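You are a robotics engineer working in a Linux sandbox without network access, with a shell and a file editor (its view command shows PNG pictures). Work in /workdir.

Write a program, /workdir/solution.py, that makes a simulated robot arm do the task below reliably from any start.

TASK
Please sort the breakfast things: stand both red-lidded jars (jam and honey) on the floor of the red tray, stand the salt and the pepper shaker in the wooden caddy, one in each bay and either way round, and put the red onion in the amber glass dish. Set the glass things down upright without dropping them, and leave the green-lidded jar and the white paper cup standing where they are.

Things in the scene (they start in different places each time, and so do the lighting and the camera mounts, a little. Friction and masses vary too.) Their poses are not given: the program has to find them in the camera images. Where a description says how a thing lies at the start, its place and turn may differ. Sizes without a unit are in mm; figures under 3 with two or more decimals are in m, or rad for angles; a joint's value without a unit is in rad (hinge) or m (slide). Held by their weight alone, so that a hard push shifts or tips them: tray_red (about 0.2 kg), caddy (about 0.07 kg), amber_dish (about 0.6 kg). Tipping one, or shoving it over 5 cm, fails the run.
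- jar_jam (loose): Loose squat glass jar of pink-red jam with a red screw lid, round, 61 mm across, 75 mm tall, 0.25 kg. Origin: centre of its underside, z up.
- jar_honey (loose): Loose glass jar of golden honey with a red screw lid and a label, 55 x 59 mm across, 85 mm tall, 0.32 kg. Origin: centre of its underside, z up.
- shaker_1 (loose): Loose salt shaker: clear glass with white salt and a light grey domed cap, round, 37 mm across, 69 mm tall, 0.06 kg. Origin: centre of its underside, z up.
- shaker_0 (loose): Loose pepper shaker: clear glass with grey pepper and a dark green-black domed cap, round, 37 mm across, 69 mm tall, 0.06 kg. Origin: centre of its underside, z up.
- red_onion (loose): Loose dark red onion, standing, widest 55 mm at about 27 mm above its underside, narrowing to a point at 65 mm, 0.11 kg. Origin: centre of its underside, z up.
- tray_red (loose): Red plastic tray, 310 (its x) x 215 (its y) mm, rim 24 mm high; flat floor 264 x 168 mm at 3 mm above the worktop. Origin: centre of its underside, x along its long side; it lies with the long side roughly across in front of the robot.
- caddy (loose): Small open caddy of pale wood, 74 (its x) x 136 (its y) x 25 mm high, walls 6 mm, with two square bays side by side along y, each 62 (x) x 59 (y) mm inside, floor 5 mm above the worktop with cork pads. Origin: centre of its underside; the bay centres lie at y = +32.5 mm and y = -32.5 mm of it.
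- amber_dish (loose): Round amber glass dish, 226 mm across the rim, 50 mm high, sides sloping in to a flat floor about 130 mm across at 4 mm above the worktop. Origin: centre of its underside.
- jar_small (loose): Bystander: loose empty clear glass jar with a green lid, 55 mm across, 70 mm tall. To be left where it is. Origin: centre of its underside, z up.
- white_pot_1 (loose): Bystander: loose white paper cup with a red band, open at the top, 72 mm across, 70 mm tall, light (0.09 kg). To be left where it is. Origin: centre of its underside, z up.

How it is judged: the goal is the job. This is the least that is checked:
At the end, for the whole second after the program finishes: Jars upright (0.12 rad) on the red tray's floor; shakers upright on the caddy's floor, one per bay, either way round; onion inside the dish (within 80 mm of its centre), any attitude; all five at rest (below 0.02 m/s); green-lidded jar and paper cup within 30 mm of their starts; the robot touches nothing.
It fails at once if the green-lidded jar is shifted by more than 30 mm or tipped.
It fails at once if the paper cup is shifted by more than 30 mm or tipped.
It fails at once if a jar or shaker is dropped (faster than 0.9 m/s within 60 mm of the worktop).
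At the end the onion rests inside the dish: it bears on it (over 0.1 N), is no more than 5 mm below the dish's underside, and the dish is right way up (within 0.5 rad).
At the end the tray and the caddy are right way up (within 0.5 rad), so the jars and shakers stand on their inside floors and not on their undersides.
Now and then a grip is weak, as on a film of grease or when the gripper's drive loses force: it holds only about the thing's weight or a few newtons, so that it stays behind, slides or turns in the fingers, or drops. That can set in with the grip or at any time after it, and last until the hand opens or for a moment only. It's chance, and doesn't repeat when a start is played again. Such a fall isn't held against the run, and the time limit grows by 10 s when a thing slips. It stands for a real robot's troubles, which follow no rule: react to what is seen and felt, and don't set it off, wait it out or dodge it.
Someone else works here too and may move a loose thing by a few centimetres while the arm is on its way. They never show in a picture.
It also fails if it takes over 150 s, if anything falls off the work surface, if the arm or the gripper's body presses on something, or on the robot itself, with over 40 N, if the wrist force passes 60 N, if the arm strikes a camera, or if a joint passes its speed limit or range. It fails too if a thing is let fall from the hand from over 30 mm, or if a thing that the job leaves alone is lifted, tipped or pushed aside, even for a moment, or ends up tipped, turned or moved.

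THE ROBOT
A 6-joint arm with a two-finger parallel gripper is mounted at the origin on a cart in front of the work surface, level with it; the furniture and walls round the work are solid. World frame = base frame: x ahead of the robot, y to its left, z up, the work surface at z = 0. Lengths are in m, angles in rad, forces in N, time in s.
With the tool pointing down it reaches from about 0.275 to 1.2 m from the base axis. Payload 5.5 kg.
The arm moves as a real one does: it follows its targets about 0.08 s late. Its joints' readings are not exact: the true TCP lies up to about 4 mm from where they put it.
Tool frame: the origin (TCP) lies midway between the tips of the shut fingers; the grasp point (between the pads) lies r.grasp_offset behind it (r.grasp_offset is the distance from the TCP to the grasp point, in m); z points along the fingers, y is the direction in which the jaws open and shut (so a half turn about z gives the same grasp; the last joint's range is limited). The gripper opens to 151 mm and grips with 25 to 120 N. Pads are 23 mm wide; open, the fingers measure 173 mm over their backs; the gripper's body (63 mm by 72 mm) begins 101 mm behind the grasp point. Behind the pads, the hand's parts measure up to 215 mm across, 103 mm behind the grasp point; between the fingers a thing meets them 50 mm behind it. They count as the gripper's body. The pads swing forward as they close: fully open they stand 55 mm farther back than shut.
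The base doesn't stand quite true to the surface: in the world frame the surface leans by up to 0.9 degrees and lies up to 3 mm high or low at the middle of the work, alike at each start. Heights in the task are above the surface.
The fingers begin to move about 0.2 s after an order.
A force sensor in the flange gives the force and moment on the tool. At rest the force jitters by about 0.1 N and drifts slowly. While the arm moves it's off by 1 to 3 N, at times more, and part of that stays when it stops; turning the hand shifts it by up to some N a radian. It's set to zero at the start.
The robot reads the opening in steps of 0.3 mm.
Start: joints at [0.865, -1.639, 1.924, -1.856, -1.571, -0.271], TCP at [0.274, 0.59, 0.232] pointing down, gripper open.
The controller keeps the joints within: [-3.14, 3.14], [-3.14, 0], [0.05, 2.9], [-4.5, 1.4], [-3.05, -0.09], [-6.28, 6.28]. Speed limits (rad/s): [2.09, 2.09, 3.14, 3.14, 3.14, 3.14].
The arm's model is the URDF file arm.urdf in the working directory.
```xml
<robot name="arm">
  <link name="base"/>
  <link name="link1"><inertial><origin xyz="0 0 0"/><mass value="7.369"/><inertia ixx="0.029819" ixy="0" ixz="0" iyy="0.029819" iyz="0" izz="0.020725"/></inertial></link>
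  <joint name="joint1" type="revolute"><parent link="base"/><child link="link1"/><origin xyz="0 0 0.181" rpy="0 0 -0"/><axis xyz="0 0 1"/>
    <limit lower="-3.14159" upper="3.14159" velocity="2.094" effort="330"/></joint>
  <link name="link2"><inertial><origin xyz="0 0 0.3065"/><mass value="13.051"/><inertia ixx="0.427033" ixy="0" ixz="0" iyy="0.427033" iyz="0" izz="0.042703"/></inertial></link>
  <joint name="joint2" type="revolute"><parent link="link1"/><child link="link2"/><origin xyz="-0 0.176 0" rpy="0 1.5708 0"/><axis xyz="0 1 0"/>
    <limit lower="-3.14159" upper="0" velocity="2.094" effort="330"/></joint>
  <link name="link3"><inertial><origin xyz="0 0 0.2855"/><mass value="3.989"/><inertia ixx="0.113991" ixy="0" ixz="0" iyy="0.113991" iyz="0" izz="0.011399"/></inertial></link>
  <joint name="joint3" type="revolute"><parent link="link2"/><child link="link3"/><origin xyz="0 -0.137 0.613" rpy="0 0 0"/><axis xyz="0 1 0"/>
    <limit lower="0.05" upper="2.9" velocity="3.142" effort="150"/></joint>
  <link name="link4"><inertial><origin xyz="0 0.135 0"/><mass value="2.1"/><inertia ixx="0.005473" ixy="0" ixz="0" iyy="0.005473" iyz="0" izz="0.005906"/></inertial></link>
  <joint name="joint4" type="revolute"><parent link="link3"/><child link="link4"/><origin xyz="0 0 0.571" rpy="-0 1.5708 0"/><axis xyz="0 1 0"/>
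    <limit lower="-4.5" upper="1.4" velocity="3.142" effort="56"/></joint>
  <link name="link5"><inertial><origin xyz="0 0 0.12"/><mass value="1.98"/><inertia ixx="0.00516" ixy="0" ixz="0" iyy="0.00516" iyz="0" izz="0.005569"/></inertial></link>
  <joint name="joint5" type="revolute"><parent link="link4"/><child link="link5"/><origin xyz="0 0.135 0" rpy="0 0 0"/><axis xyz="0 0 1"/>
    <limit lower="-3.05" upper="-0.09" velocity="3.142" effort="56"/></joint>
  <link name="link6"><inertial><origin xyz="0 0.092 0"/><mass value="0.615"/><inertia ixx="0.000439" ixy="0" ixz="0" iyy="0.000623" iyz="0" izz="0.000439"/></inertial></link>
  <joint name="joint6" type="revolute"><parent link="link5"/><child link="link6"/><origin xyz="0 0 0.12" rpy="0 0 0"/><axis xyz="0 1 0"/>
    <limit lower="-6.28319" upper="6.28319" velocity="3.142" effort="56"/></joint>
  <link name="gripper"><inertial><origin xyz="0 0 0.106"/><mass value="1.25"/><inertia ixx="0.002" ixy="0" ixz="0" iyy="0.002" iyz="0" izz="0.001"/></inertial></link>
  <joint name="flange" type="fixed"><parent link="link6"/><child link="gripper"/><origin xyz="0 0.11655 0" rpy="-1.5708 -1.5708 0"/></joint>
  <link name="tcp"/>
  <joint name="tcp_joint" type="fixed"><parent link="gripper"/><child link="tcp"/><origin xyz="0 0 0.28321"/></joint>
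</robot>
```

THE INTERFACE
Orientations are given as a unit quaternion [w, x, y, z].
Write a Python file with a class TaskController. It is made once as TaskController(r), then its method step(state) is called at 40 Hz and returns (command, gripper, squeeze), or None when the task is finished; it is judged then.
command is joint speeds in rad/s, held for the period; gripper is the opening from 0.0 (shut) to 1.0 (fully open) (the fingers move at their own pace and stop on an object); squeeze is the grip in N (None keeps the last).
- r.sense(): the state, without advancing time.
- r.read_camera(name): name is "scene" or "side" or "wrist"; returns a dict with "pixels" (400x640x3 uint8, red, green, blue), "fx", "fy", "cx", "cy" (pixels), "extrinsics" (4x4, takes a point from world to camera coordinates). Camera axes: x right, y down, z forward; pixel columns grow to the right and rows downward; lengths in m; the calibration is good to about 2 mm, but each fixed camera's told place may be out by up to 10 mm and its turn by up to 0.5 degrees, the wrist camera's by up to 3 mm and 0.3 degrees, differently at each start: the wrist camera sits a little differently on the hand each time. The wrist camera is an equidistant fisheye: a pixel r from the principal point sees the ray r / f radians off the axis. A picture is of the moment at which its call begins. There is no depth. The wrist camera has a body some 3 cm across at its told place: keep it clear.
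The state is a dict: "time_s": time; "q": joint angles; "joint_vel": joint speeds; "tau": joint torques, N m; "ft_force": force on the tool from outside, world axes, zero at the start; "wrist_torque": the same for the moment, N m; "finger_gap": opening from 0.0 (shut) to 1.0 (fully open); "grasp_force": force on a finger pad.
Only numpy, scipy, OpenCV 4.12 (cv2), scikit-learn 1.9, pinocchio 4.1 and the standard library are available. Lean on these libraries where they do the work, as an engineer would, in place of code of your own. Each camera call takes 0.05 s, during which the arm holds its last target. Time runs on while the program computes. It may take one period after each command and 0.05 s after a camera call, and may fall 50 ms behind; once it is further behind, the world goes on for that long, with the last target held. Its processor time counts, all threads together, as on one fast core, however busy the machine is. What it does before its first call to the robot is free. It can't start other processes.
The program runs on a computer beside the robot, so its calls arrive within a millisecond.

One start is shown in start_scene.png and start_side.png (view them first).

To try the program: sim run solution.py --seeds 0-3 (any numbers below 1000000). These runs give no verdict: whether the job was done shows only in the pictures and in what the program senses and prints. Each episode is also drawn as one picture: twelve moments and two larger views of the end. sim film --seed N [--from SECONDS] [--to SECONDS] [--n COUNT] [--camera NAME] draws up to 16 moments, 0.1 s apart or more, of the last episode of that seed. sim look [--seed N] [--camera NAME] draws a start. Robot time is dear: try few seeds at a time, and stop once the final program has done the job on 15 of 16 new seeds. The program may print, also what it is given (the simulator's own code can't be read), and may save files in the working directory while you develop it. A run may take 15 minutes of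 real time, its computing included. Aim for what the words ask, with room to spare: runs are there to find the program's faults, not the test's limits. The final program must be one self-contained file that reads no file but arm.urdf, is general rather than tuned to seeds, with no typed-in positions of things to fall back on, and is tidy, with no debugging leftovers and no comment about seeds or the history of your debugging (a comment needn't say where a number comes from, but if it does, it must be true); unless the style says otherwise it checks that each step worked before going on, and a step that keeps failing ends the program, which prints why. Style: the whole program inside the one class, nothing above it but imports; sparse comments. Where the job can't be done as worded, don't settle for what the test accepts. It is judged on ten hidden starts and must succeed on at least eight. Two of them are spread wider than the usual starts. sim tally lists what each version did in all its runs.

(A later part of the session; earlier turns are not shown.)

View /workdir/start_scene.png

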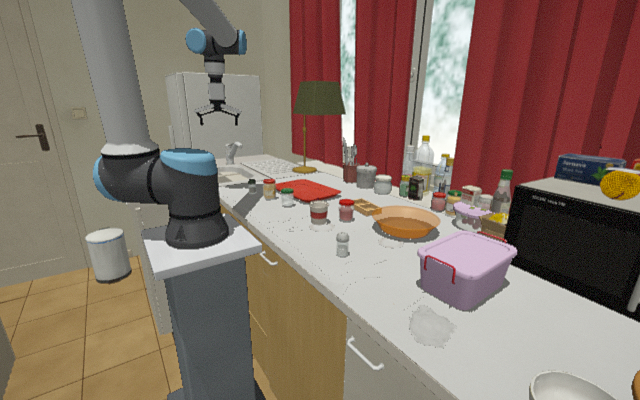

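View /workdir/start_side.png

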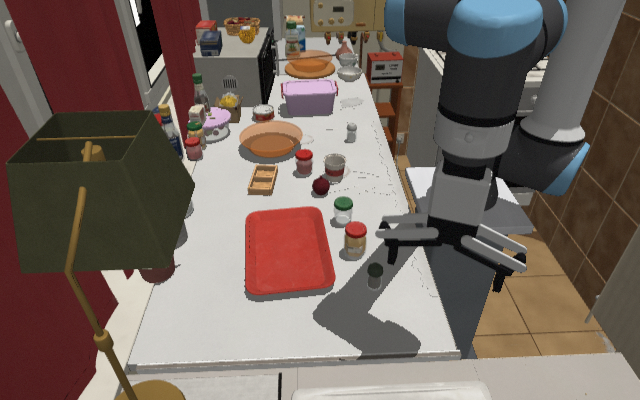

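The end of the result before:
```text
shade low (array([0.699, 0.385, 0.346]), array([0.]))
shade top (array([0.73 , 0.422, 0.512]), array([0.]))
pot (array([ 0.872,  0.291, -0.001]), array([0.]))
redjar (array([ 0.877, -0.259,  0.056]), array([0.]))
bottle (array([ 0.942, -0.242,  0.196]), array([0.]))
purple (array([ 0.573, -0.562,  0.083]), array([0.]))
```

```bash
cd /workdir; cat > solution.py <<'E'
from collections import Counter, namedtuple

import cv2
import numpy as np
import pinocchio as pin


class TaskController:
    """Sorts the breakfast things by wrist camera, finger gap and wrist force.

    A pose is (x, y, z, yaw) of the TCP, tool pointing down; yaw points to the camera.
    The job is a generator that yields one joint speed command per period.
    """

    class Retry(Exception):
        pass

    class GiveUp(Exception):
        pass

    # level and ring: height and radius of the outline seen from above; tips: fingertip height in the grasp
    Kind = namedtuple("Kind", "radius height level ring colour tips home", defaults=(None, None))
    KINDS = {
        "honey": Kind(0.0295, 0.085, 0.084, 0.0277, "red", 0.043, "tray"),
        "jam": Kind(0.0305, 0.075, 0.074, 0.0280, "red", 0.036, "tray"),
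        "shaker a": Kind(0.0185, 0.069, 0.057, 0.0185, "plain", 0.034, "caddy"),
        "shaker b": Kind(0.0185, 0.069, 0.057, 0.0185, "plain", 0.034, "caddy"),
        "onion": Kind(0.0275, 0.065, 0.029, 0.0278, "red", 0.012, "dish"),
        "green jar": Kind(0.0275, 0.070, 0.069, 0.0265, "green"),
        "cup": Kind(0.0360, 0.070, 0.069, 0.0340, "plain"),
        "tray": Kind(0.0850, 0.024, 0.023, None, "red"),
        "caddy": Kind(0.0350, 0.025, 0.025, None, "amber"),
        "dish": Kind(0.1130, 0.050, 0.050, 0.1120, "amber"),
    }
    FLOORS = {"tray": 0.003, "caddy": 0.005, "dish": 0.004}
    BAY = 0.0325

    DT = 0.025
    SPEED_LIMITS = np.array([2.09, 2.09, 3.14, 3.14, 3.14, 3.14])
    OPENING = 0.151
    LINK = 0.0793
    SQUEEZE = 40.0
    CAMERA_ARM = 0.095
    HOVER = 0.115
    TRIES = 5

    WORKTOP = (0.0, 0.0, 0.012)  # z = a + b x + c y
    AREA = (np.array([0.24, -0.52]), np.array([0.80, 0.56]))
    LAMP_CORNER = np.array([0.695, 0.38])  # the shade overhangs everything beyond this corner
    FRONT_VIEWS = [(0.35, y, 0.25, 0.0) for y in (0.36, 0.12, -0.12, -0.36)]
    BACK_VIEWS = [(0.55, y, 0.28, 0.0) for y in (-0.32, -0.01, 0.30)]

    def __init__(self, r):
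        cv2.setNumThreads(1)
        self.r = r
        self.model = pin.buildModelFromUrdf("arm.urdf")
        self.data = self.model.createData()
        self.tcp = self.model.getFrameId("tcp")
        self.state = self.q = self.pose = None
        self.gripper = 1.0
        self.held = self.held_gap = None
        self.black = self.white = None
        self.at = {}
        self.turn = {}
        self.job = self._run()

    def step(self, state):
        self.state = state
        try:
            return next(self.job), self.gripper, self.SQUEEZE
        except StopIteration:
            self._say("all five things are in place")
        except self.GiveUp as reason:
            self._say(f"giving up: {reason}")
        return None

    def _say(self, text):
        print(f"{self.state['time_s']:6.1f} s  {text}")

    # ---- the job

    def _run(self):
        self.q = np.array(self.state["q"], float)
        self.pose = self._fk(self.q)
        yield from self._survey()
        tries = Counter()
        while todo := [n for n, k in self.KINDS.items() if k.home and not self._is_home(n)]:
            name = todo[0]
            tries[name] += 1
            if tries[name] > self.TRIES:
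                raise self.GiveUp(f"{name} is not in place after {self.TRIES} tries")
            try:
                yield from self._pick(name)
                yield from self._carry(name)
                yield from self._set_down(name)
                self._say(f"{name} is in the {self.KINDS[name].home}")
            except self.Retry as reason:
                self._say(f"{name}: {reason}")
                yield from self._recover(name)
        yield from self._wait(0.3)

    def _survey(self):
        shots = []
        for view in self.FRONT_VIEWS + self.BACK_VIEWS:
            yield from self._move([view], 0.45)
            shots.append((yield from self._shoot()))
        self._find_all(shots)

    def _pick(self, name):
        kind = self.KINDS[name]
        yield from self._hover(name)
        xy, yaw = self.at[name], self.pose[3]
        base = self._ground(xy)
        z = base + kind.tips - self._setback(2 * kind.radius)
        above = base + kind.height + 0.012 - self._setback(self._gap())
        yield from self._move([(*xy, above, yaw)], 0.15)
        if (yield from self._move([(*xy, z, yaw)], 0.05, guard=8.0)):
            raise self.Retry("the fingers met something on the way down")
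        self._refresh(name, [(yield from self._shoot())])
        if np.linalg.norm(self.at[name] - xy) > 0.009:
            raise self.Retry("it is no longer between the fingers")
        yield from self._close()
        if abs(self._gap() - 2 * kind.radius) > 0.011:
            raise self.Retry(f"the fingers closed to {self._gap() * 1000:.0f} mm")
        self.held, self.held_gap = name, self._gap()
        self.hang = z - base
        yield from self._shoot()
        yield from self._move([self.pose + (0, 0, 0.012, 0)], 0.06)
        yield from self._shoot()

    def _hover(self, name):
        """Ends centred above the thing, with the jaws turned and opened to fit between its neighbours."""
        for _ in range(5):
            xy = self.at[name]
            yaw, opening = self._plan_grasp(name)
            self.gripper = opening / self.OPENING
            yield from self._move([(*xy, self._worktop(xy) + self.HOVER, yaw)], 0.35)
            yield from self._await_fingers()
            shot = yield from self._shoot()
            if not self._refresh(name, [shot]):
                raise self.Retry("not seen where it was")
            if np.linalg.norm(self.at[name] - xy) < 0.008:
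                return
        raise self.Retry("its place does not settle")

    def _carry(self, name):
        home = self.KINDS[name].home
        lift = max(0.05, self.KINDS[home].height + 0.02)
        for _ in range(4):
            spot, yaw = self._plan_spot(name)
            if np.linalg.norm(spot - self.pose[:2]) < 0.008:
                return
            route, height = self._plan_route(name, spot, lift)
            along = np.r_[0, np.cumsum(np.linalg.norm(np.diff(route, axis=0), axis=1))]
            yaws = np.interp(along, [0, along[-1]], [self.pose[3], yaw])
            poses = [(*p, self._worktop(p) + height + self.hang, a) for p, a in zip(route, yaws)]
            yield from self._move(poses[:1], 0.12)
            yield from self._move(poses[1:], 0.22)
            shot = yield from self._shoot()
            if not self._refresh(home, [shot]):
                self._say(f"the {home} is hard to make out; keeping its last place")
        raise self.Retry(f"the {home}'s place does not settle")

    def _set_down(self, name):
        kind = self.KINDS[name]
        spot, yaw = self._plan_spot(name)
        z = self._ground(spot) + self.hang
        yield from self._move([(*spot, self.pose[2], yaw)], 0.05)
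        touched = yield from self._move([(*spot, z + 0.026, yaw)], 0.08, guard=6.0)
        touched = touched or (yield from self._move([(*spot, z + 0.008, yaw)], 0.03, guard=4.0))
        touched = touched or (yield from self._move([(*spot, z - 0.008, yaw)], 0.01, guard=2.5))
        self._say(f"touched {touched} at {(self.pose[2] - z) * 1000:.1f}")
        yield from self._shoot()
        yield from self._release()
        self.at[name] = spot
        if not self._refresh(name, [(yield from self._shoot())]) or not self._is_home(name):
            raise self.Retry(f"not seen standing in the {kind.home}")

    def _release(self):
        self.held = None
        self.gripper = max(self.gripper, (self._gap() + 0.022) / self.OPENING)
        yield from self._await_fingers()
        x, y, z, yaw = self.pose
        yield from self._move([(x, y, max(z, self._worktop((x, y)) + self.HOVER), yaw)], 0.15)

    def _recover(self, name):
        if self.held:
            self.at[name] = self.pose[:2].copy()
        self.gripper = max(self.gripper, (2 * self.KINDS[name].radius + 0.022) / self.OPENING)
        yield from self._release()
        if not self._refresh(name, [(yield from self._shoot())]):
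            self.gripper = 1.0
            yield from self._survey()

    # ---- geometry and planning

    def _worktop(self, xy):
        return self.WORKTOP[0] + self.WORKTOP[1] * xy[0] + self.WORKTOP[2] * xy[1]

    def _ground(self, xy):
        return self._worktop(xy) + sum(z for box, z in self.FLOORS.items() if self._inside(box, xy))

    def _setback(self, gap):
        return self.LINK - np.sqrt(self.LINK ** 2 - gap ** 2 / 4)

    @staticmethod
    def _axes(yaw):
        return np.array([[np.cos(yaw), np.sin(yaw)], [-np.sin(yaw), np.cos(yaw)]])

    def _local(self, box, xy):
        return (xy - self.at[box]) @ self._axes(self.turn[box]).T

    def _inside(self, box, xy):
        u, v = np.abs(self._local(box, xy))
        return {"tray": u < 0.14 and v < 0.092, "caddy": u < 0.031 and v < 0.062, "dish": np.hypot(u, v) < 0.1}[box]

    def _is_home(self, name):
        home = self.KINDS[name].home
        u, v = np.abs(self._local(home, self.at[name]))
        if home == "tray":
            return u < 0.102 and v < 0.055
        if home == "caddy":
            return u < 0.018 and abs(v - self.BAY) < 0.017
        return np.hypot(u, v) < 0.065

    def _neighbours(self, name):
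        return [(self.at[n], k.radius, k.height) for n, k in self.KINDS.items() if n not in (name, "tray", "caddy")]

    def _finger_room(self, name, xy, yaw, opening):
        """Least distance from the open fingers to any neighbour."""
        tips = self.KINDS[name].tips
        obstacles = [n for n in self._neighbours(name) if np.linalg.norm(n[0] - xy) > n[1]]
        for box, half in (("tray", (0.155, 0.108)), ("caddy", (0.037, 0.068))):
            if not self._inside(box, xy):
                edge = np.clip(self._local(box, xy), np.negative(half), half)
                obstacles.append((self.at[box] + edge @ self._axes(self.turn[box]), 0.0, 0.025))
        room = 1.0
        for centre, radius, height in obstacles:
            offset = np.abs(self._axes(yaw) @ (centre - xy))
            for rise, half in ((0.0, (0.012, opening / 2 + 0.012)), (0.025, (0.02, opening / 2 + 0.033))):
                if height + 0.005 > tips + rise:
                    room = min(room, np.linalg.norm(np.maximum(offset - half, 0)) - radius)
        return room

    def _lamp_room(self, xy, yaw):
        camera = xy + self.CAMERA_ARM * self._axes(yaw)[0]
        return min(np.linalg.norm(np.maximum(self.LAMP_CORNER - p, 0)) - r for p, r in ((xy, 0.06), (camera, 0.025)))

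    def _plan_grasp(self, name):
        xy = self.at[name]
        outward = np.arctan2(xy[1], xy[0])
        options = []
        for slack in (0.03, 0.02):
            opening = 2 * self.KINDS[name].radius + slack
            for yaw in outward + np.radians(np.arange(-100, 101, 5)):
                merit = (min(self._finger_room(name, xy, yaw, opening), 0.025) + 0.3 * slack
                         + min(self._lamp_room(xy, yaw), 0.02) - 0.002 * abs(yaw - self.pose[3]))
                options.append((merit, yaw, opening))
        return max(options)[1:]

    def _plan_spot(self, name):
        kind = self.KINDS[name]
        box = kind.home
        if box == "tray":
            places = [(u, v) for u in (-0.07, -0.035, 0, 0.035, 0.07) for v in (-0.025, 0, 0.025)]
        else:
            places = [(0, -self.BAY), (0, self.BAY)] if box == "caddy" else [(0, 0)]
        if box == "caddy":
            yaws = self.turn[box] + np.pi * np.arange(-2.5, 3)
        else:
            yaws = np.radians(np.arange(-90, 91, 15))
        options = []
        for place in places:
            xy = self.at[box] + np.array(place) @ self._axes(self.turn[box])
            for yaw in yaws[np.abs(yaws) < 2.8]:
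                merit = (2 * min(self._finger_room(name, xy, yaw, 2 * kind.radius + 0.022), 0.02)
                         + 2 * min(self._lamp_room(xy, yaw), 0.04) - 0.002 * abs(yaw - self.pose[3])
                         - 0.03 * np.linalg.norm(xy - self.pose[:2]))
                merit -= sum(np.linalg.norm(c - xy) < r + kind.radius for c, r, h in self._neighbours(name) if h > 0.05)
                if box == "tray":
                    merit += 0.1 * (min(abs(place[0]), 0.06) - abs(place[1]))
                options.append((merit, *xy, yaw))
        _, x, y, yaw = max(options)
        return np.array([x, y]), yaw

    def _plan_route(self, name, goal, lift):
        """A low way round the other things, so that a fall is short; over them only if there is none."""
        kind, start = self.KINDS[name], self.pose[:2]
        grid = np.mgrid[0.29:0.70:0.02, -0.44:0.47:0.02].reshape(2, -1).T
        vias = np.r_[[(start + goal) / 2], grid]
        s = np.linspace(0, 1, 30)[:, None, None]
        points = np.r_[start + s * (vias - start), vias + s * (goal - vias)]
        cost = np.linalg.norm(vias - start, axis=1) + np.linalg.norm(vias - goal, axis=1)
        for centre, radius, height in self._neighbours(name):
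            ends = min(np.linalg.norm(centre - start), np.linalg.norm(centre - goal))
            if ends < radius:
                continue
            fingers = 0.014 if height + 0.012 > lift + kind.tips else 0.0
            wanted = min(radius + kind.radius + fingers + 0.022, ends - 0.002)
            nearest = np.linalg.norm(points - centre, axis=2).min(axis=0)
            cost[nearest < wanted] = np.inf
        if np.isinf(cost.min()):
            return np.array([start, goal]), 0.105
        return np.array([start, vias[cost.argmin()], goal]), lift

    # ---- motion

    def _fk(self, q):
        pin.framesForwardKinematics(self.model, self.data, q)
        tool = self.data.oMf[self.tcp]
        return np.r_[tool.translation, np.arctan2(tool.rotation[1, 0], tool.rotation[0, 0])]

    def _ik(self, pose, q):
        c, s = np.cos(pose[3]), np.sin(pose[3])
        goal = pin.SE3(np.array([[c, s, 0], [s, -c, 0], [0, 0, -1.0]]), np.array(pose[:3]))
        for _ in range(20):
            pin.framesForwardKinematics(self.model, self.data, q)
            error = pin.log6(self.data.oMf[self.tcp].actInv(goal)).vector
            if np.abs(error).max() < 1e-5:
                return q
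            q = q + np.linalg.solve(pin.computeFrameJacobian(self.model, self.data, q, self.tcp), error)
        raise self.GiveUp(f"cannot reach {np.round(pose, 3)}")

    def _drive(self, pose):
        q = self._ik(pose, self.q)
        speed = (q - self.q) / self.DT
        self.q, self.pose = q, np.array(pose, float)
        yield speed
        if self.held and self._gap() < self.held_gap - 0.015:
            raise self.Retry("it slipped out of the fingers")

    def _wait(self, seconds):
        for _ in range(round(seconds / self.DT)):
            yield from self._drive(self.pose)

    def _move(self, poses, speed, guard=None):
        """Runs through the poses; stops and returns True if the upward force grows by more than guard."""
        for goal in np.array(poses, float):
            start = self.pose
            knots = np.linspace(start, goal, 13)
            joints = [self.q]
            for knot in knots[1:]:
                joints.append(self._ik(knot, joints[-1]))
            seconds = max(np.linalg.norm((goal - start)[:3]) / speed, abs(goal[3] - start[3]) / 1.5,
                          12 * (np.abs(np.diff(joints, axis=0)) / (0.6 * self.SPEED_LIMITS)).max())
            if seconds < 0.002:
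                continue
            steps = np.convolve(np.ones(int(np.ceil(seconds / self.DT))), np.hanning(6 if guard else 18)[1:-1])
            forces = [self.state["ft_force"][2]]
            for share in np.cumsum(steps) / steps.sum():
                yield from self._drive(start + share * (goal - start))
                forces.append(self.state["ft_force"][2])
                if guard and forces[-1] - np.median(forces[-20:-2] or forces[:1]) > guard:
                    yield from self._drive(np.r_[self.pose[:2], self._fk(self.state["q"])[2], self.pose[3]])
                    return True
        return False

    def _gap(self):
        return self.state["finger_gap"] * self.OPENING

    def _await_fingers(self):
        for _ in range(80):
            if abs(self.state["finger_gap"] - self.gripper) < 0.01:
                return
            yield from self._wait(self.DT)
        raise self.GiveUp("the fingers do not open")

    def _close(self):
        self.gripper = 0.0
        yield from self._wait(0.35)
        for _ in range(20):
            before = self._gap()
            yield from self._wait(0.15)
            if abs(self._gap() - before) < 0.0005:
                return

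    # ---- vision

    def _shoot(self):
        yield from self._wait(0.25)
        shot = dict(self.r.read_camera("wrist"), gap=self._gap(), held=self.held)
        shot["extrinsics"] = np.array(shot["extrinsics"])
        shot["eye"] = np.linalg.inv(shot["extrinsics"])[:3, 3]
        if self.white is None:
            self._balance(shot["pixels"])
        return shot

    def _balance(self, pixels):
        """Takes black from the gripper's body and white from the lit worktop."""
        self.black = 0.7 * np.median(pixels[370:395, 290:350].reshape(-1, 3), axis=0)
        top = pixels[60:225:3, 190:450:3].reshape(-1, 3).astype(float)
        top = top[np.ptp(top, axis=1) < 0.25 * top.max(axis=1)]
        self.white = np.median(top[top.sum(axis=1) >= np.percentile(top.sum(axis=1), 70)], axis=0) - self.black

    def _sample(self, shot, x, y, z):
        """Balanced colours at world points, and whether the hand or the frame's edge hides them."""
        px, py, pz = (a * x + b * y + c * z + d for a, b, c, d in shot["extrinsics"][:3].astype(np.float32))
        off_axis = np.hypot(px, py) + 1e-9
        scale = np.arctan2(off_axis, pz) / off_axis
        u = np.float32(shot["cx"] + shot["fx"] * scale * px)
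        v = np.float32(shot["cy"] + shot["fy"] * scale * py)
        raw = cv2.remap(shot["pixels"], u, v, cv2.INTER_LINEAR, borderMode=cv2.BORDER_REPLICATE)
        rgb = np.maximum(raw - np.float32(self.black), 0) / np.float32(self.white)
        side = np.abs(u - shot["cx"])
        if shot["held"]:
            hidden = ((v > 196) & (side < 115)) | (np.hypot(side, v - 200) < 10 + 600 * shot["gap"])
        else:
            hidden = v > (228 if shot["gap"] > 0.14 else 310)
        return rgb, (u > 1) & (u < 638) & (v > 1) & (v < 398) & ~hidden

    @staticmethod
    def _tint(rgb, colour):
        r, g, b = np.moveaxis(rgb + 0.02, -1, 0)
        red, yellow = (r - g) / (r + g), (g - b) / (g + b)
        ramp = lambda value, low, high: np.clip((value - low) / (high - low), 0, 1)
        if colour == "red":
            return ramp(red, 0.12, 0.28) * ramp(yellow - 0.5 * red, 0.05, -0.05)
        if colour == "amber":
            return ramp(red, 0.04, 0.1) * ramp(yellow - 0.5 * red, -0.04, 0.04)
        if colour == "green":
            return ramp(-red, 0.05, 0.15)
        return ramp(red, 0.2, 0.1)

    def _project(self, shots, kind, x, y, lift):
        """Edge directions (as doubled angles), tint and cover on the plane of a thing's outline."""
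        z = np.float32(self._worktop((x, y)) + kind.level + lift)
        total, weights = np.zeros((3, *x.shape), np.float32), np.zeros(x.shape, np.float32)
        for shot in shots:
            rgb, seen = self._sample(shot, x, y, z)
            log = cv2.GaussianBlur(np.log(rgb + 0.15), (0, 0), 0.9)
            gx, gy = cv2.Sobel(log, -1, 0, 1, scale=1 / 8), cv2.Sobel(log, -1, 1, 0, scale=1 / 8)
            xx, yy, xy = (np.einsum("ijk,ijk->ij", a, b) / 3 for a, b in ((gx, gx), (gy, gy), (gx, gy)))
            strength = xx + yy + 0.02 ** 2
            ex, ey, ez = np.float32(shot["eye"])
            weight = seen * np.exp(-((x - ex) ** 2 + (y - ey) ** 2) / (0.6 * ez) ** 2 * (len(shots) > 1))
            total += weight * np.array([(xx - yy) / strength, 2 * xy / strength, self._tint(rgb, kind.colour)])
            weights += weight
        return (*(total / (weights + 0.01)), weights / (weights + 0.01))

    def _outline(self, name, turn):
        """Points on a thing's outline and the directions of their normals."""
        ring = self.KINDS[name].ring
        if ring:
            angles = np.linspace(0, 2 * np.pi, int(ring * 8000), endpoint=False)
            return ring * np.c_[np.cos(angles), np.sin(angles)], angles
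        if name == "tray":
            walls = [(0, 0.155, -0.075, 0.075), (1, 0.1075, -0.125, 0.125)]
        else:
            walls = [(0, 0.037, -0.068, 0.068), (1, 0.068, -0.037, 0.037), (0, 0.031, -0.062, 0.062),
                     (1, 0.062, -0.031, 0.031), (1, 0.003, -0.031, 0.031)]
        rows = np.array([(*np.roll((sign * offset, t), axis), axis * np.pi / 2) for axis, offset, low, high in walls
                         for sign in (-1, 1) for t in np.arange(low, high, 0.001)])
        return rows[:, :2] @ self._axes(turn), rows[:, 2] + turn

    def _match(self, name, shots, low, high, cell, turns=(0.0,), lift=0.0):
        """How well the thing fits at each cell of a region: cell centres, scores and best turns."""
        kind = self.KINDS[name]
        pad = int(np.linalg.norm(self._outline(name, 0)[0], axis=1).max() / cell) + 4
        x, y = np.meshgrid(*(np.arange(a - pad * cell, b + pad * cell, cell, dtype=np.float32)
                             for a, b in zip(low, high)), indexing="ij")
        cos2, sin2, tint, cover = self._project(shots, kind, x, y, lift)
        spread = lambda image, kernel: cv2.matchTemplate(np.float32(image), np.float32(kernel), cv2.TM_CCORR)
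        disc = np.hypot(*np.mgrid[-pad:pad + 1, -pad:pad + 1]) < 0.85 * kind.radius / cell
        tinted = spread(tint, disc) / (spread(cover, disc) + 0.02 * disc.sum())
        fits = []
        for turn in turns:
            points, normals = self._outline(name, turn)
            kernels = np.zeros((3, *disc.shape), np.float32)
            for kernel, values in zip(kernels, (np.cos(2 * normals), np.sin(2 * normals), 1.0)):
                np.add.at(kernel, tuple(np.round(points / cell + pad).astype(int).T), values / len(points))
                kernel[:] = cv2.GaussianBlur(kernel, (0, 0), 0.7)
            least = 0.3 if name in self.FLOORS else 0.8
            fits.append((spread(cos2, kernels[0]) + spread(sin2, kernels[1]))
                        / np.maximum(spread(cover, kernels[2]), least))
        cells = np.dstack([x, y])[pad:-pad, pad:-pad].astype(float)
        return cells, np.max(fits, axis=0) * np.minimum(1.25 * tinted, 1), np.array(turns)[np.argmax(fits, axis=0)]

    def _free(self, name, cells, others):
        """Cells where the thing would not overlap the others."""
        free = np.ones(cells.shape[:2], bool)
        for other in others:
            if other != name and (other in self.FLOORS) == (name in self.FLOORS):
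                reach = self.KINDS[name].radius + self.KINDS[other].radius - 0.006
                free &= np.linalg.norm(cells - self.at[other], axis=2) > reach
        return free

    def _refresh(self, name, shots, reach=0.06):
        """Looks for a thing near its last place and notes where it is now."""
        last = self.at[name]
        box = name in self.FLOORS
        turns = (0.0,) if self.KINDS[name].ring else self.turn[name] + np.radians(np.arange(-16, 17, 2))
        lift = 0.0 if box else self._ground(last) - self._worktop(last)
        cells, score, turn = self._match(name, shots, last - reach, last + reach, 0.002 if box else 0.001, turns, lift)
        score *= self._free(name, cells, self.at)
        best = np.unravel_index(np.argmax(score - 1.5 * np.linalg.norm(cells - last, axis=2)), score.shape)
        self._say(f"  see {name} {score[best]:.2f} moved {np.round((cells[best] - last) * 1000)}")
        if score[best] < 0.3:
            return False
        self.at[name], self.turn[name] = cells[best], turn[best]
        return True

    def _find_all(self, shots):
        self.at = {}
        maps = {}
        for name in ("tray", "dish", "caddy", "jam", "honey", "green jar", "onion", "cup", "shaker a", "shaker b"):
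            kind = self.KINDS[name]
            turns = (0.0,) if kind.ring else np.radians(np.arange(-90, 90, 5))
            if kind not in maps:
                maps[kind] = self._match(name, shots, *self.AREA, 0.003 if name in self.FLOORS else 0.002, turns)
            cells, score, turn = maps[kind]
            score = score * self._free(name, cells, self.at)
            best = np.unravel_index(score.argmax(), score.shape)
            self._say(f"  find {name} {score[best]:.2f} at {np.round(cells[best], 3)} {turn[best]:.2f}")
            if score[best] < 0.25:
                raise self.GiveUp(f"cannot find the {name}")
            self.at[name], self.turn[name] = cells[best], turn[best]
        if self._yellowness("jam", shots) > self._yellowness("honey", shots):
            self.at["jam"], self.at["honey"] = self.at["honey"], self.at["jam"]
        for name in self.KINDS:
            self._refresh(name, shots, 0.01)

    def _yellowness(self, name, shots):
        """Colour of the side of a jar, from the views that see it aslant."""
        values = []
        for shot in shots:
            towards = shot["eye"][:2] - self.at[name]
            if 0.15 < np.linalg.norm(towards) < 0.5:
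                angle, z = np.meshgrid(np.arctan2(*towards[::-1]) + np.linspace(-0.6, 0.6, 7), np.linspace(0.01, 0.04, 7))
                x, y = self.at[name][0] + 0.027 * np.cos(angle), self.at[name][1] + 0.027 * np.sin(angle)
                rgb, seen = self._sample(shot, x, y, z + self._worktop(self.at[name]))
                values += list(((rgb[..., 1] - rgb[..., 2]) / (rgb.sum(axis=2) + 0.05))[seen])
        return np.mean(values) if values else 0.0
E
cat > dev/tail.py <<'E'


import pickle, time
Base = TaskController
class TaskController(Base):
    def __init__(s, r):
        super().__init__(r); s.shots=[]; s.tr=[]; s.said=[]
    def step(s, st):
        try: out = super().step(st)
        except Exception:
            import traceback; print(traceback.format_exc()); out=None
        s.tr.append(dict(st, pose=s.pose.copy(), g=s.gripper, held=s.held))
        if out is None or st['time_s']>148:
            f=f'dev/log_{int(s.tr[0]["q"][0]*1e9)%100000}.pkl'; print('log',f)
            pickle.dump((s.shots,s.tr,s.said),open(f,'wb')); return None
        return out
    def _say(s,t):
        s.said.append((s.state['time_s'],t)); super()._say(t)
    def _shoot(s):
        c = yield from super()._shoot()
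        s.shots.append(dict(c,t=s.state['time_s'],pose=s.pose.copy(),at=dict(s.at),turn=dict(s.turn))); return c
E
cat > dev/touch.py <<'E'
    def _run(s):
        s.q = np.array(s.state["q"], float); s.pose = s._fk(s.q)
        yield from s._survey()
        s.gripper=0
        for c in [(.3,.4),(.55,.45),(.65,-.4),(.3,-.4),(.35,0)]:
            G=np.mgrid[.29:.66:.01,-.44:.48:.01].reshape(2,-1).T
            ok=np.ones(len(G),bool)
            for n,p in s.at.items(): ok&=np.linalg.norm(G-p,axis=1)>dict(tray=.2,dish=.16,caddy=.11).get(n,.1)
            ok&=~((G[:,0]>.58)&(G[:,1]>.25))
            G=G[ok];p=G[np.linalg.norm(G-c,axis=1).argmin()]
            yield from s._move([(*p,.12,0)],.4); yield from s._move([(*p,.016,0)],.15); yield from s._wait(.2)
            t=yield from s._move([(*p,-.02,0)],.012,guard=2.5)
            print('touch',p.round(3),t,s.pose[2].round(4),[round(x['ft_force'][2],1) for x in s.tr[-8:]]); yield from s._wait(.25);print([round(x['ft_force'][2],1) for x in s.tr[-10:]],s._fk(s.state['q'])[:3]-s.pose[:3])
            yield from s._move([(*p,.12,0)],.2)
E
cat > dev/off.py <<'E'
import sys,pickle,glob,numpy as np,time
sys.path.insert(0,'.');from solution import TaskController as T
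for f in sorted(glob.glob('dev/ex_*.pkl')):
    log=pickle.load(open(f,'rb'))[0][3:10];c=T(None);c.state={'time_s':0}
    S=[dict(l,gap=.151,held=None,extrinsics=np.array(l['extrinsics']),eye=np.linalg.inv(l['extrinsics'])[:3,3]) for l in log]
    c._balance(S[0]['pixels']);t=time.process_time()
    try:c._find_all(S)
    except T.GiveUp as e:print(e)
    print(time.process_time()-t,c.black,c.white)
E
python3 dev/off.py
```

```text
   0.0 s    find tray 0.95 at [0.66  0.245] 1.48
   0.0 s    find dish 0.85 at [ 0.6   -0.319] 0.00
   0.0 s    find caddy 0.73 at [ 0.594 -0.094] 0.00
   0.0 s    find jam 0.89 at [ 0.442 -0.054] 0.00
   0.0 s    find honey 0.88 at [0.382 0.19 ] 0.00
   0.0 s    find green jar 0.89 at [0.352 0.282] 0.00
   0.0 s    find onion 0.89 at [ 0.416 -0.142] 0.00
   0.0 s    find cup 0.76 at [0.41 0.07] 0.00
   0.0 s    find shaker a 0.88 at [ 0.414 -0.29 ] 0.00
   0.0 s    find shaker b 0.52 at [ 0.498 -0.11 ] 0.00
   0.0 s    see honey 0.86 moved [ 0. -0.]
   0.0 s    see jam 0.87 moved [-1.  0.]
   0.0 s    see shaker a 0.88 moved [0. 1.]
   0.0 s    see shaker b 0.64 moved [ 1. -2.]
   0.0 s    see onion 0.88 moved [ 0. -0.]
   0.0 s    see green jar 0.87 moved [-1.  0.]
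   0.0 s    see cup 0.75 moved [1. 4.]
   0.0 s    see tray 0.95 moved [0. 0.]
   0.0 s    see caddy 0.79 moved [-0.  2.]
   0.0 s    see dish 0.85 moved [2. 0.]
1.850684324 [ 9.8  9.8 10.5] [112.2 108.2 104.5]
   0.0 s    find tray 0.94 at [0.669 0.044] -1.48
   0.0 s    find dish 0.84 at [ 0.594 -0.319] 0.00
   0.0 s    find caddy 0.65 at [0.594 0.395] -0.44
   0.0 s    find jam 0.76 at [0.414 0.202] 0.00
   0.0 s    find honey 0.69 at [ 0.284 -0.352] 0.00
   0.0 s    find green jar 0.68 at [0.396 0.288] 0.00
   0.0 s    find onion 0.33 at [ 0.598 -0.086] 0.00
   0.0 s    find cup 0.71 at [ 0.426 -0.014] 0.00
   0.0 s    find shaker a 0.80 at [ 0.388 -0.194] 0.00
   0.0 s    find shaker b 0.62 at [0.296 0.344] 0.00
   0.0 s    see honey 0.86 moved [ 1. -1.]
   0.0 s    see jam 0.63 moved [-3. -0.]
   0.0 s    see shaker a 0.77 moved [1. 1.]
   0.0 s    see shaker b 0.69 moved [ 3. -1.]
   0.0 s    see onion 0.25 moved [-1.  2.]
   0.0 s    see green jar 0.68 moved [-0.  1.]
   0.0 s    see cup 0.66 moved [0. 0.]
   0.0 s    see tray 0.93 moved [0. 0.]
   0.0 s    see caddy 0.64 moved [2. 2.]
   0.0 s    see dish 0.83 moved [0. 0.]
1.9952869039999994 [10.5 10.5 10.5] [133.5 128.5 122.5]
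   0.0 s    find tray 0.94 at [0.648 0.218] -1.48
   0.0 s    find dish 0.89 at [ 0.585 -0.322] 0.00
   0.0 s    find caddy 0.76 at [ 0.678 -0.055] -0.26
   0.0 s    find jam 0.79 at [0.406 0.228] 0.00
   0.0 s    find honey 0.55 at [ 0.394 -0.296] 0.00
   0.0 s    find green jar 0.87 at [ 0.464 -0.044] 0.00
   0.0 s    find onion 0.93 at [0.472 0.092] 0.00
   0.0 s    find cup 0.72 at [ 0.38  -0.088] 0.00
   0.0 s    find shaker a 0.84 at [0.436 0.326] 0.00
   0.0 s    find shaker b 0.69 at [ 0.43  -0.234] 0.00
   0.0 s    see honey 0.88 moved [ 2. -0.]
   0.0 s    see jam 0.51 moved [-2. -1.]
   0.0 s    see shaker a 0.83 moved [1. 2.]
   0.0 s    see shaker b 0.75 moved [-1.  1.]
   0.0 s    see onion 0.88 moved [0. 0.]
   0.0 s    see green jar 0.87 moved [-0.  1.]
   0.0 s    see cup 0.66 moved [ 1. -0.]
   0.0 s    see tray 0.96 moved [0. 0.]
   0.0 s    see caddy 0.76 moved [ 2. -4.]
   0.0 s    see dish 0.88 moved [0. 2.]
2.0213691359999997 [8.4 8.4 9.1] [137.6 137.6 124.9]
```

```bash
cd /workdir; sed -i 's/ramp(red, 0.12, 0.28) \* /ramp(red, 0.06, 0.16) * /' solution.py; python3 dev/off.py | grep find | awk '{printf "%s %s %s | ", $4,$5,$6} NR%10==0{print ""}'; cat solution.py dev/tail.py dev/touch.py > dev/t.py; sim run dev/t.py --seeds 20-21 | grep -v " see "
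```

```text
tray 0.95 at | dish 0.85 at | caddy 0.73 at | jam 0.89 at | honey 0.88 at | green jar 0.89 | onion 0.89 at | cup 0.76 at | shaker a 0.88 | shaker b 0.52 | 
tray 0.94 at | dish 0.84 at | caddy 0.65 at | jam 0.76 at | honey 0.69 at | green jar 0.68 | onion 0.86 at | cup 0.71 at | shaker a 0.80 | shaker b 0.62 | 
tray 0.94 at | dish 0.89 at | caddy 0.76 at | jam 0.79 at | honey 0.55 at | green jar 0.87 | onion 0.93 at | cup 0.72 at | shaker a 0.84 | shaker b 0.69 | 
seed 20: ran (38.53 s, 1.96 s of it while the program computed)
  peaks (forces smoothed over 0.04 s; joint_speed as a share of its limit): {'wrist_N': 33.08, 'joint_speed': 0.57}; upsets: ['jar_jam was moved 26 mm at 1.9 s']
  printed:
       9.1 s    find tray 0.93 at [0.6   0.218] -1.57
       9.1 s    find dish 0.88 at [ 0.597 -0.322] 0.00
       9.1 s    find caddy 0.68 at [ 0.6   -0.055] -0.26
       9.1 s    find jam 0.81 at [ 0.384 -0.366] 0.00
       9.1 s    find honey 0.53 at [0.376 0.182] 0.00
       9.1 s    find green jar 0.85 at [ 0.404 -0.078] 0.00
       9.1 s    find onion 0.91 at [ 0.39  -0.182] 0.00
       9.1 s    find cup 0.68 at [0.434 0.058] 0.00
       9.1 s    find shaker a 0.81 at [0.526 0.004] 0.00
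       9.1 s    find shaker b 0.40 at [0.42  0.386] 0.00
    touch [0.3 0.4] True 0.008 [np.float64(-0.4), np.float64(0.4), np.float64(0.3), np.float64(-0.0), np.float64(0.2), np.float64(0.1), np.float64(0.2), np.float64(10.5)]
    [np.float64(32.0), np.float64(21.8), np.float64(7.8), np.float64(3.9), np.float64(3.2), np.float64(2.9), np.float64(3.0), np.float64(2.9), np.float64(3.0), np.float64(2.9)] [2.21008449e-05 4.88761459e-05 7.50973089e-05]
    touch [0.55 0.45] True 0.0087 [np.float64(0.5), np.float64(0.3), np.float64(-0.2), np.float64(0.8), np.float64(0.7), np.float64(0.8), np.float64(0.7), np.float64(14.9)]
    [np.float64(24.5), np.float64(15.3), np.float64(5.5), np.float64(4.2), np.float64(3.3), np.float64(3.6), np.float64(3.7), np.float64(3.8), np.float64(3.7), np.float64(4.2)] [3.08534785e-05 5.53445817e-05 1.45545124e-04]
    touch [ 0.49 -0.44] True -0.0046 [np.float64(0.1), np.float64(-0.2), np.float64(0.2), np.float64(0.5), np.float64(0.0), np.float64(0.1), np.float64(0.2), np.float64(15.7)]
    [np.float64(25.0), np.float64(16.6), np.float64(7.2), np.float64(4.6), np.float64(3.4), np.float64(3.7), np.float64(3.3), np.float64(3.3), np.float64(3.8), np.float64(3.8)] [ 2.06663087e-05 -5.72935635e-05  1.33745742e-04]
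    touch [ 0.29 -0.4 ] True -0.0039 [np.float64(-0.3), np.float64(0.3), np.float64(0.1), np.float64(0.2), np.float64(0.4), np.float64(0.2), np.float64(0.8), np.float64(17.1)]
    [np.float64(32.9), np.float64(24.2), np.float64(11.5), np.float64(6.7), np.float64(4.9), np.float64(4.8), np.float64(4.7), np.float64(4.6), np.float64(5.0), np.float64(4.7)] [ 1.16453705e-05 -9.04875164e-05  1.28050896e-04]
    touch [0.34 0.  ] True 0.0015 [np.float64(0.8), np.float64(0.7), np.float64(0.6), np.float64(1.0), np.float64(0.5), np.float64(0.6), np.float64(2.0), np.float64(27.0)]
    [np.float64(41.8), np.float64(29.5), np.float64(15.2), np.float64(9.8), np.float64(7.8), np.float64(7.5), np.float64(7.7), np.float64(7.7), np.float64(7.4), np.float64(7.5)] [ 5.24436392e-05 -4.20063832e-05  1.50991317e-04]
      37.2 s  all five things are in place
    log dev/log_99700.pkl
seed 21: ran (38.55 s, 1.95 s of it while the program computed)
  peaks (forces smoothed over 0.04 s; joint_speed as a share of its limit): {'wrist_N': 33.02, 'joint_speed': 0.57}
  printed:
       9.1 s    find tray 0.96 at [ 0.639 -0.295] 1.48
       9.1 s    find dish 0.92 at [0.606 0.308] 0.00
       9.1 s    find caddy 0.70 at [ 0.663 -0.028] 0.17
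       9.1 s    find jam 0.90 at [ 0.472 -0.186] 0.00
       9.1 s    find honey 0.90 at [ 0.392 -0.382] 0.00
       9.1 s    find green jar 0.87 at [0.352 0.222] 0.00
       9.1 s    find onion 0.94 at [0.44  0.238] 0.00
       9.1 s    find cup 0.78 at [0.382 0.114] 0.00
       9.1 s    find shaker a 0.80 at [0.432 0.044] 0.00
       9.1 s    find shaker b 0.60 at [ 0.528 -0.048] 0.00
    touch [0.3 0.4] True 0.008 [np.float64(0.7), np.float64(0.4), np.float64(1.0), np.float64(0.6), np.float64(0.7), np.float64(0.8), np.float64(0.8), np.float64(11.0)]
    [np.float64(32.1), np.float64(22.2), np.float64(7.4), np.float64(4.0), np.float64(3.5), np.float64(2.7), np.float64(2.5), np.float64(2.9), np.float64(2.9), np.float64(2.9)] [2.31202239e-05 4.85788152e-05 7.59084671e-05]
    touch [0.55 0.46] True 0.0089 [np.float64(0.3), np.float64(0.2), np.float64(0.4), np.float64(0.8), np.float64(0.4), np.float64(0.6), np.float64(0.5), np.float64(14.5)]
    [np.float64(22.4), np.float64(13.4), np.float64(5.0), np.float64(3.0), np.float64(2.6), np.float64(2.4), np.float64(2.2), np.float64(2.4), np.float64(2.5), np.float64(2.6)] [2.31613001e-05 3.88869921e-05 1.06388946e-04]
    touch [ 0.5  -0.44] True -0.0045 [np.float64(0.8), np.float64(0.5), np.float64(-0.2), np.float64(0.5), np.float64(0.5), np.float64(0.4), np.float64(0.5), np.float64(15.9)]
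    [np.float64(24.3), np.float64(16.3), np.float64(7.4), np.float64(4.6), np.float64(3.5), np.float64(3.6), np.float64(3.4), np.float64(3.4), np.float64(3.6), np.float64(3.6)] [ 1.89805190e-05 -5.66228130e-05  1.31764531e-04]
    touch [ 0.29 -0.4 ] True -0.004 [np.float64(0.9), np.float64(1.1), np.float64(0.3), np.float64(0.7), np.float64(0.6), np.float64(0.4), np.float64(0.3), np.float64(17.3)]
    [np.float64(32.5), np.float64(24.0), np.float64(11.6), np.float64(6.7), np.float64(5.4), np.float64(4.7), np.float64(4.9), np.float64(5.0), np.float64(4.9), np.float64(4.9)] [ 1.09612800e-05 -9.21217157e-05  1.31382953e-04]
    touch [0.34 0.  ] True 0.0015 [np.float64(0.5), np.float64(0.4), np.float64(0.2), np.float64(0.5), np.float64(0.3), np.float64(0.4), np.float64(1.6), np.float64(27.0)]
    [np.float64(41.7), np.float64(29.7), np.float64(15.2), np.float64(9.9), np.float64(8.7), np.float64(8.1), np.float64(7.9), np.float64(8.0), np.float64(7.9), np.float64(7.9)] [ 5.33910562e-05 -4.69876521e-05  1.52101223e-04]
      37.2 s  all five things are in place
    log dev/log_694.pkl
seed 20 drawn, picture: /workdir/pics/film_5_20.png
seed 21 drawn, picture: /workdir/pics/film_5_21.png
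2 run
```

```bash
cd /workdir; sed -i 's/WORKTOP = (0.0, 0.0, 0.012)/WORKTOP = (0.002, 0.0, 0.015)/' solution.py
cat > dev/shots.py <<'E'
import sys,pickle,numpy as np,cv2
sys.path.insert(0,'.');from solution import TaskController as T
S,tr,said=pickle.load(open(sys.argv[1],'rb'));a,b=float(sys.argv[2]),float(sys.argv[3]);crop=len(sys.argv)>4
ims=[]
for c in S:
    if a<=c['t']<=b:
        im=np.clip(c['pixels'][:,:,::-1]*1.5,0,255).astype('u1').copy()
        for n,p in c['at'].items():
            k=T.KINDS[n];o=T._outline(T.__new__(T),n,c['turn'][n])[0][::8]+p;P=np.c_[o,.002+.015*o[:,1]+k.level]
            E=c['extrinsics'];q=P@E[:3,:3].T+E[:3,3];r=np.hypot(q[:,0],q[:,1]);s=np.arctan2(r,q[:,2])/r
            for u,v in zip(c['cx']+c['fx']*s*q[:,0],c['cy']+c['fy']*s*q[:,1]):
                if 0<u<639 and 0<v<399: im[int(v+.5),int(u+.5)]=(255,255,0)
        if crop: im=cv2.resize(im[100:340,200:440],(320,320),interpolation=2)
        cv2.putText(im,f"{c['t']:.1f}",(5,20),0,.6,(0,255,255),2);ims.append(im)
n=6 if crop else 3
while len(ims)%n:ims.append(ims[0]*0)
cv2.imwrite('dev/z.png',np.vstack([np.hstack(ims[i:i+n]) for i in range(0,len(ims),n)]))
E
python3 dev/shots.py dev/log_99700.pkl 0 10
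```

View /workdir/dev/z.png

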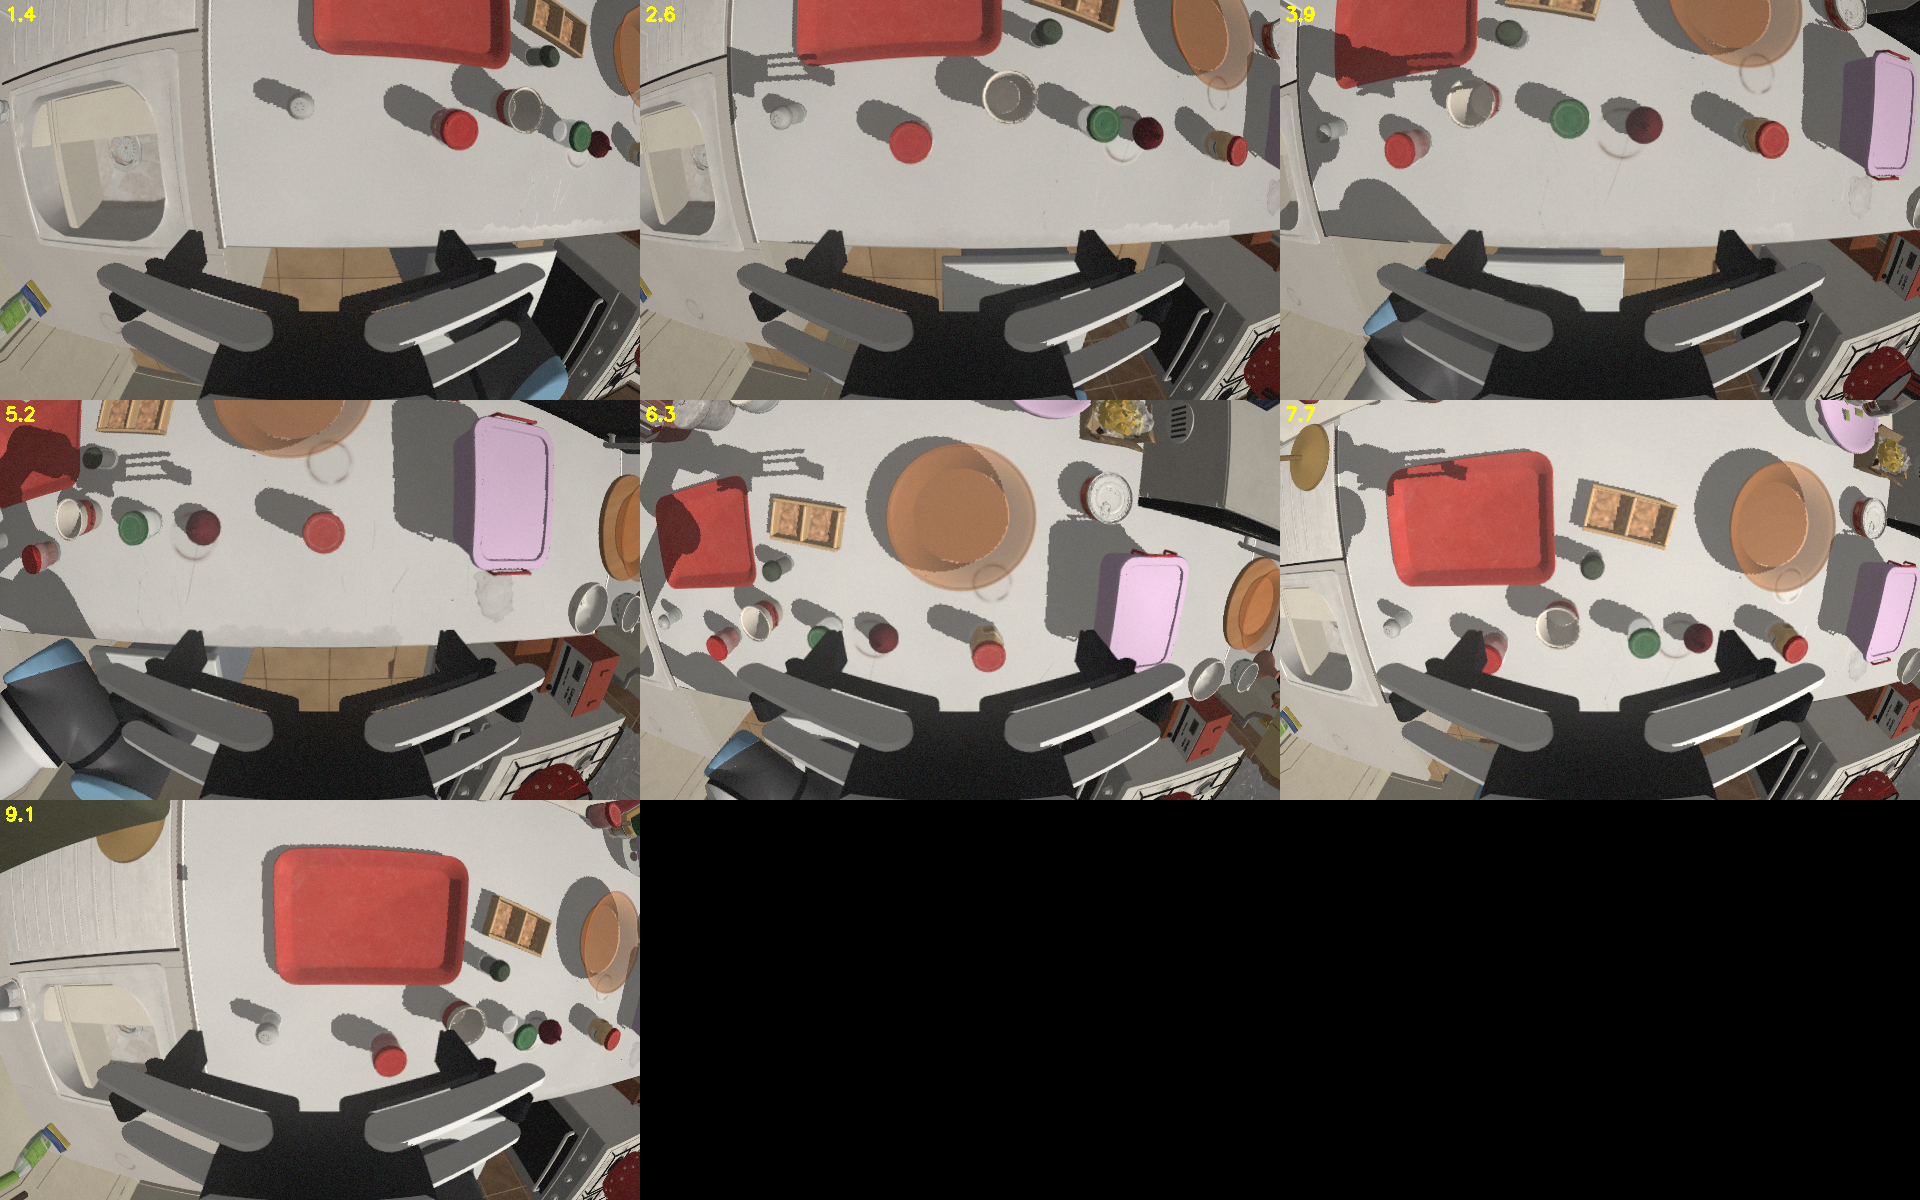

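```bash
cd /workdir; cat > dev/off2.py <<'E'
import sys,pickle,glob,numpy as np,time
src=open('solution.py').read()
D=[]
for f in sorted(glob.glob('dev/ex_*.pkl')):
    log=pickle.load(open(f,'rb'))[0][3:10]
    D.append([dict(l,gap=.151,held=None,extrinsics=np.array(l['extrinsics']),eye=np.linalg.inv(l['extrinsics'])[:3,3]) for l in log])
for f in sorted(glob.glob('dev/log_*.pkl')): D.append(pickle.load(open(f,'rb'))[0][:7])
def mk(rep):
    s=src
    for a,b in rep: assert a in s,a; s=s.replace(a,b)
    g={};exec(s,g);c=g['TaskController'](None);c._say=lambda t:0;return c
AT=[]
for S in D:
    c=mk([]);c._balance(S[0]['pixels']);c._find_all(S);AT.append(dict(c.at))
for rep in [[],[('0.02 ** 2','0.01 ** 2')],[('0.02 ** 2','0.006 ** 2')]]:
  for lev,ring in[(.057,.0185),(.054,.0185),(.060,.018),(.069,.0115)]:
    out=[]
    for S,at in zip(D,AT):
        c=mk(rep+[('0.057, 0.0185',f'{lev}, {ring}')]);c._balance(S[0]['pixels']);c.at=at
        cells,sc,_=c._match('shaker b',S,*c.AREA,.002);sc*=c._free('shaker b',cells,at);d=np.linalg.norm(cells-at['shaker b'],axis=2)
        out.append(f"{sc[d<.006].max():.2f}/{sc[d>.04].max():.2f}")
    print(rep,lev,ring,out)
E
python3 dev/off2.py
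```

```text
[] 0.057 0.0185 ['0.51/0.37', '0.65/0.38', '0.69/0.35', '0.62/0.37', '0.41/0.38']
[] 0.054 0.0185 ['0.51/0.36', '0.62/0.38', '0.68/0.36', '0.59/0.38', '0.40/0.39']
[] 0.06 0.018 ['0.50/0.36', '0.65/0.37', '0.69/0.35', '0.61/0.38', '0.43/0.38']
[] 0.069 0.0115 ['0.52/0.32', '0.52/0.40', '0.81/0.50', '0.72/0.40', '0.36/0.45']
[('0.02 ** 2', '0.01 ** 2')] 0.057 0.0185 ['0.53/0.41', '0.69/0.43', '0.73/0.38', '0.64/0.40', '0.48/0.41']
[('0.02 ** 2', '0.01 ** 2')] 0.054 0.0185 ['0.53/0.42', '0.66/0.43', '0.71/0.40', '0.63/0.40', '0.47/0.42']
[('0.02 ** 2', '0.01 ** 2')] 0.06 0.018 ['0.52/0.40', '0.70/0.42', '0.73/0.38', '0.64/0.41', '0.52/0.43']
[('0.02 ** 2', '0.01 ** 2')] 0.069 0.0115 ['0.56/0.37', '0.59/0.45', '0.84/0.58', '0.76/0.41', '0.36/0.48']
[('0.02 ** 2', '0.006 ** 2')] 0.057 0.0185 ['0.53/0.43', '0.71/0.45', '0.74/0.40', '0.65/0.41', '0.51/0.44']
[('0.02 ** 2', '0.006 ** 2')] 0.054 0.0185 ['0.53/0.45', '0.69/0.44', '0.72/0.42', '0.64/0.41', '0.50/0.45']
[('0.02 ** 2', '0.006 ** 2')] 0.06 0.018 ['0.53/0.42', '0.71/0.43', '0.74/0.40', '0.64/0.43', '0.56/0.46']
[('0.02 ** 2', '0.006 ** 2')] 0.069 0.0115 ['0.58/0.40', '0.62/0.48', '0.84/0.61', '0.78/0.43', '0.38/0.49']
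```

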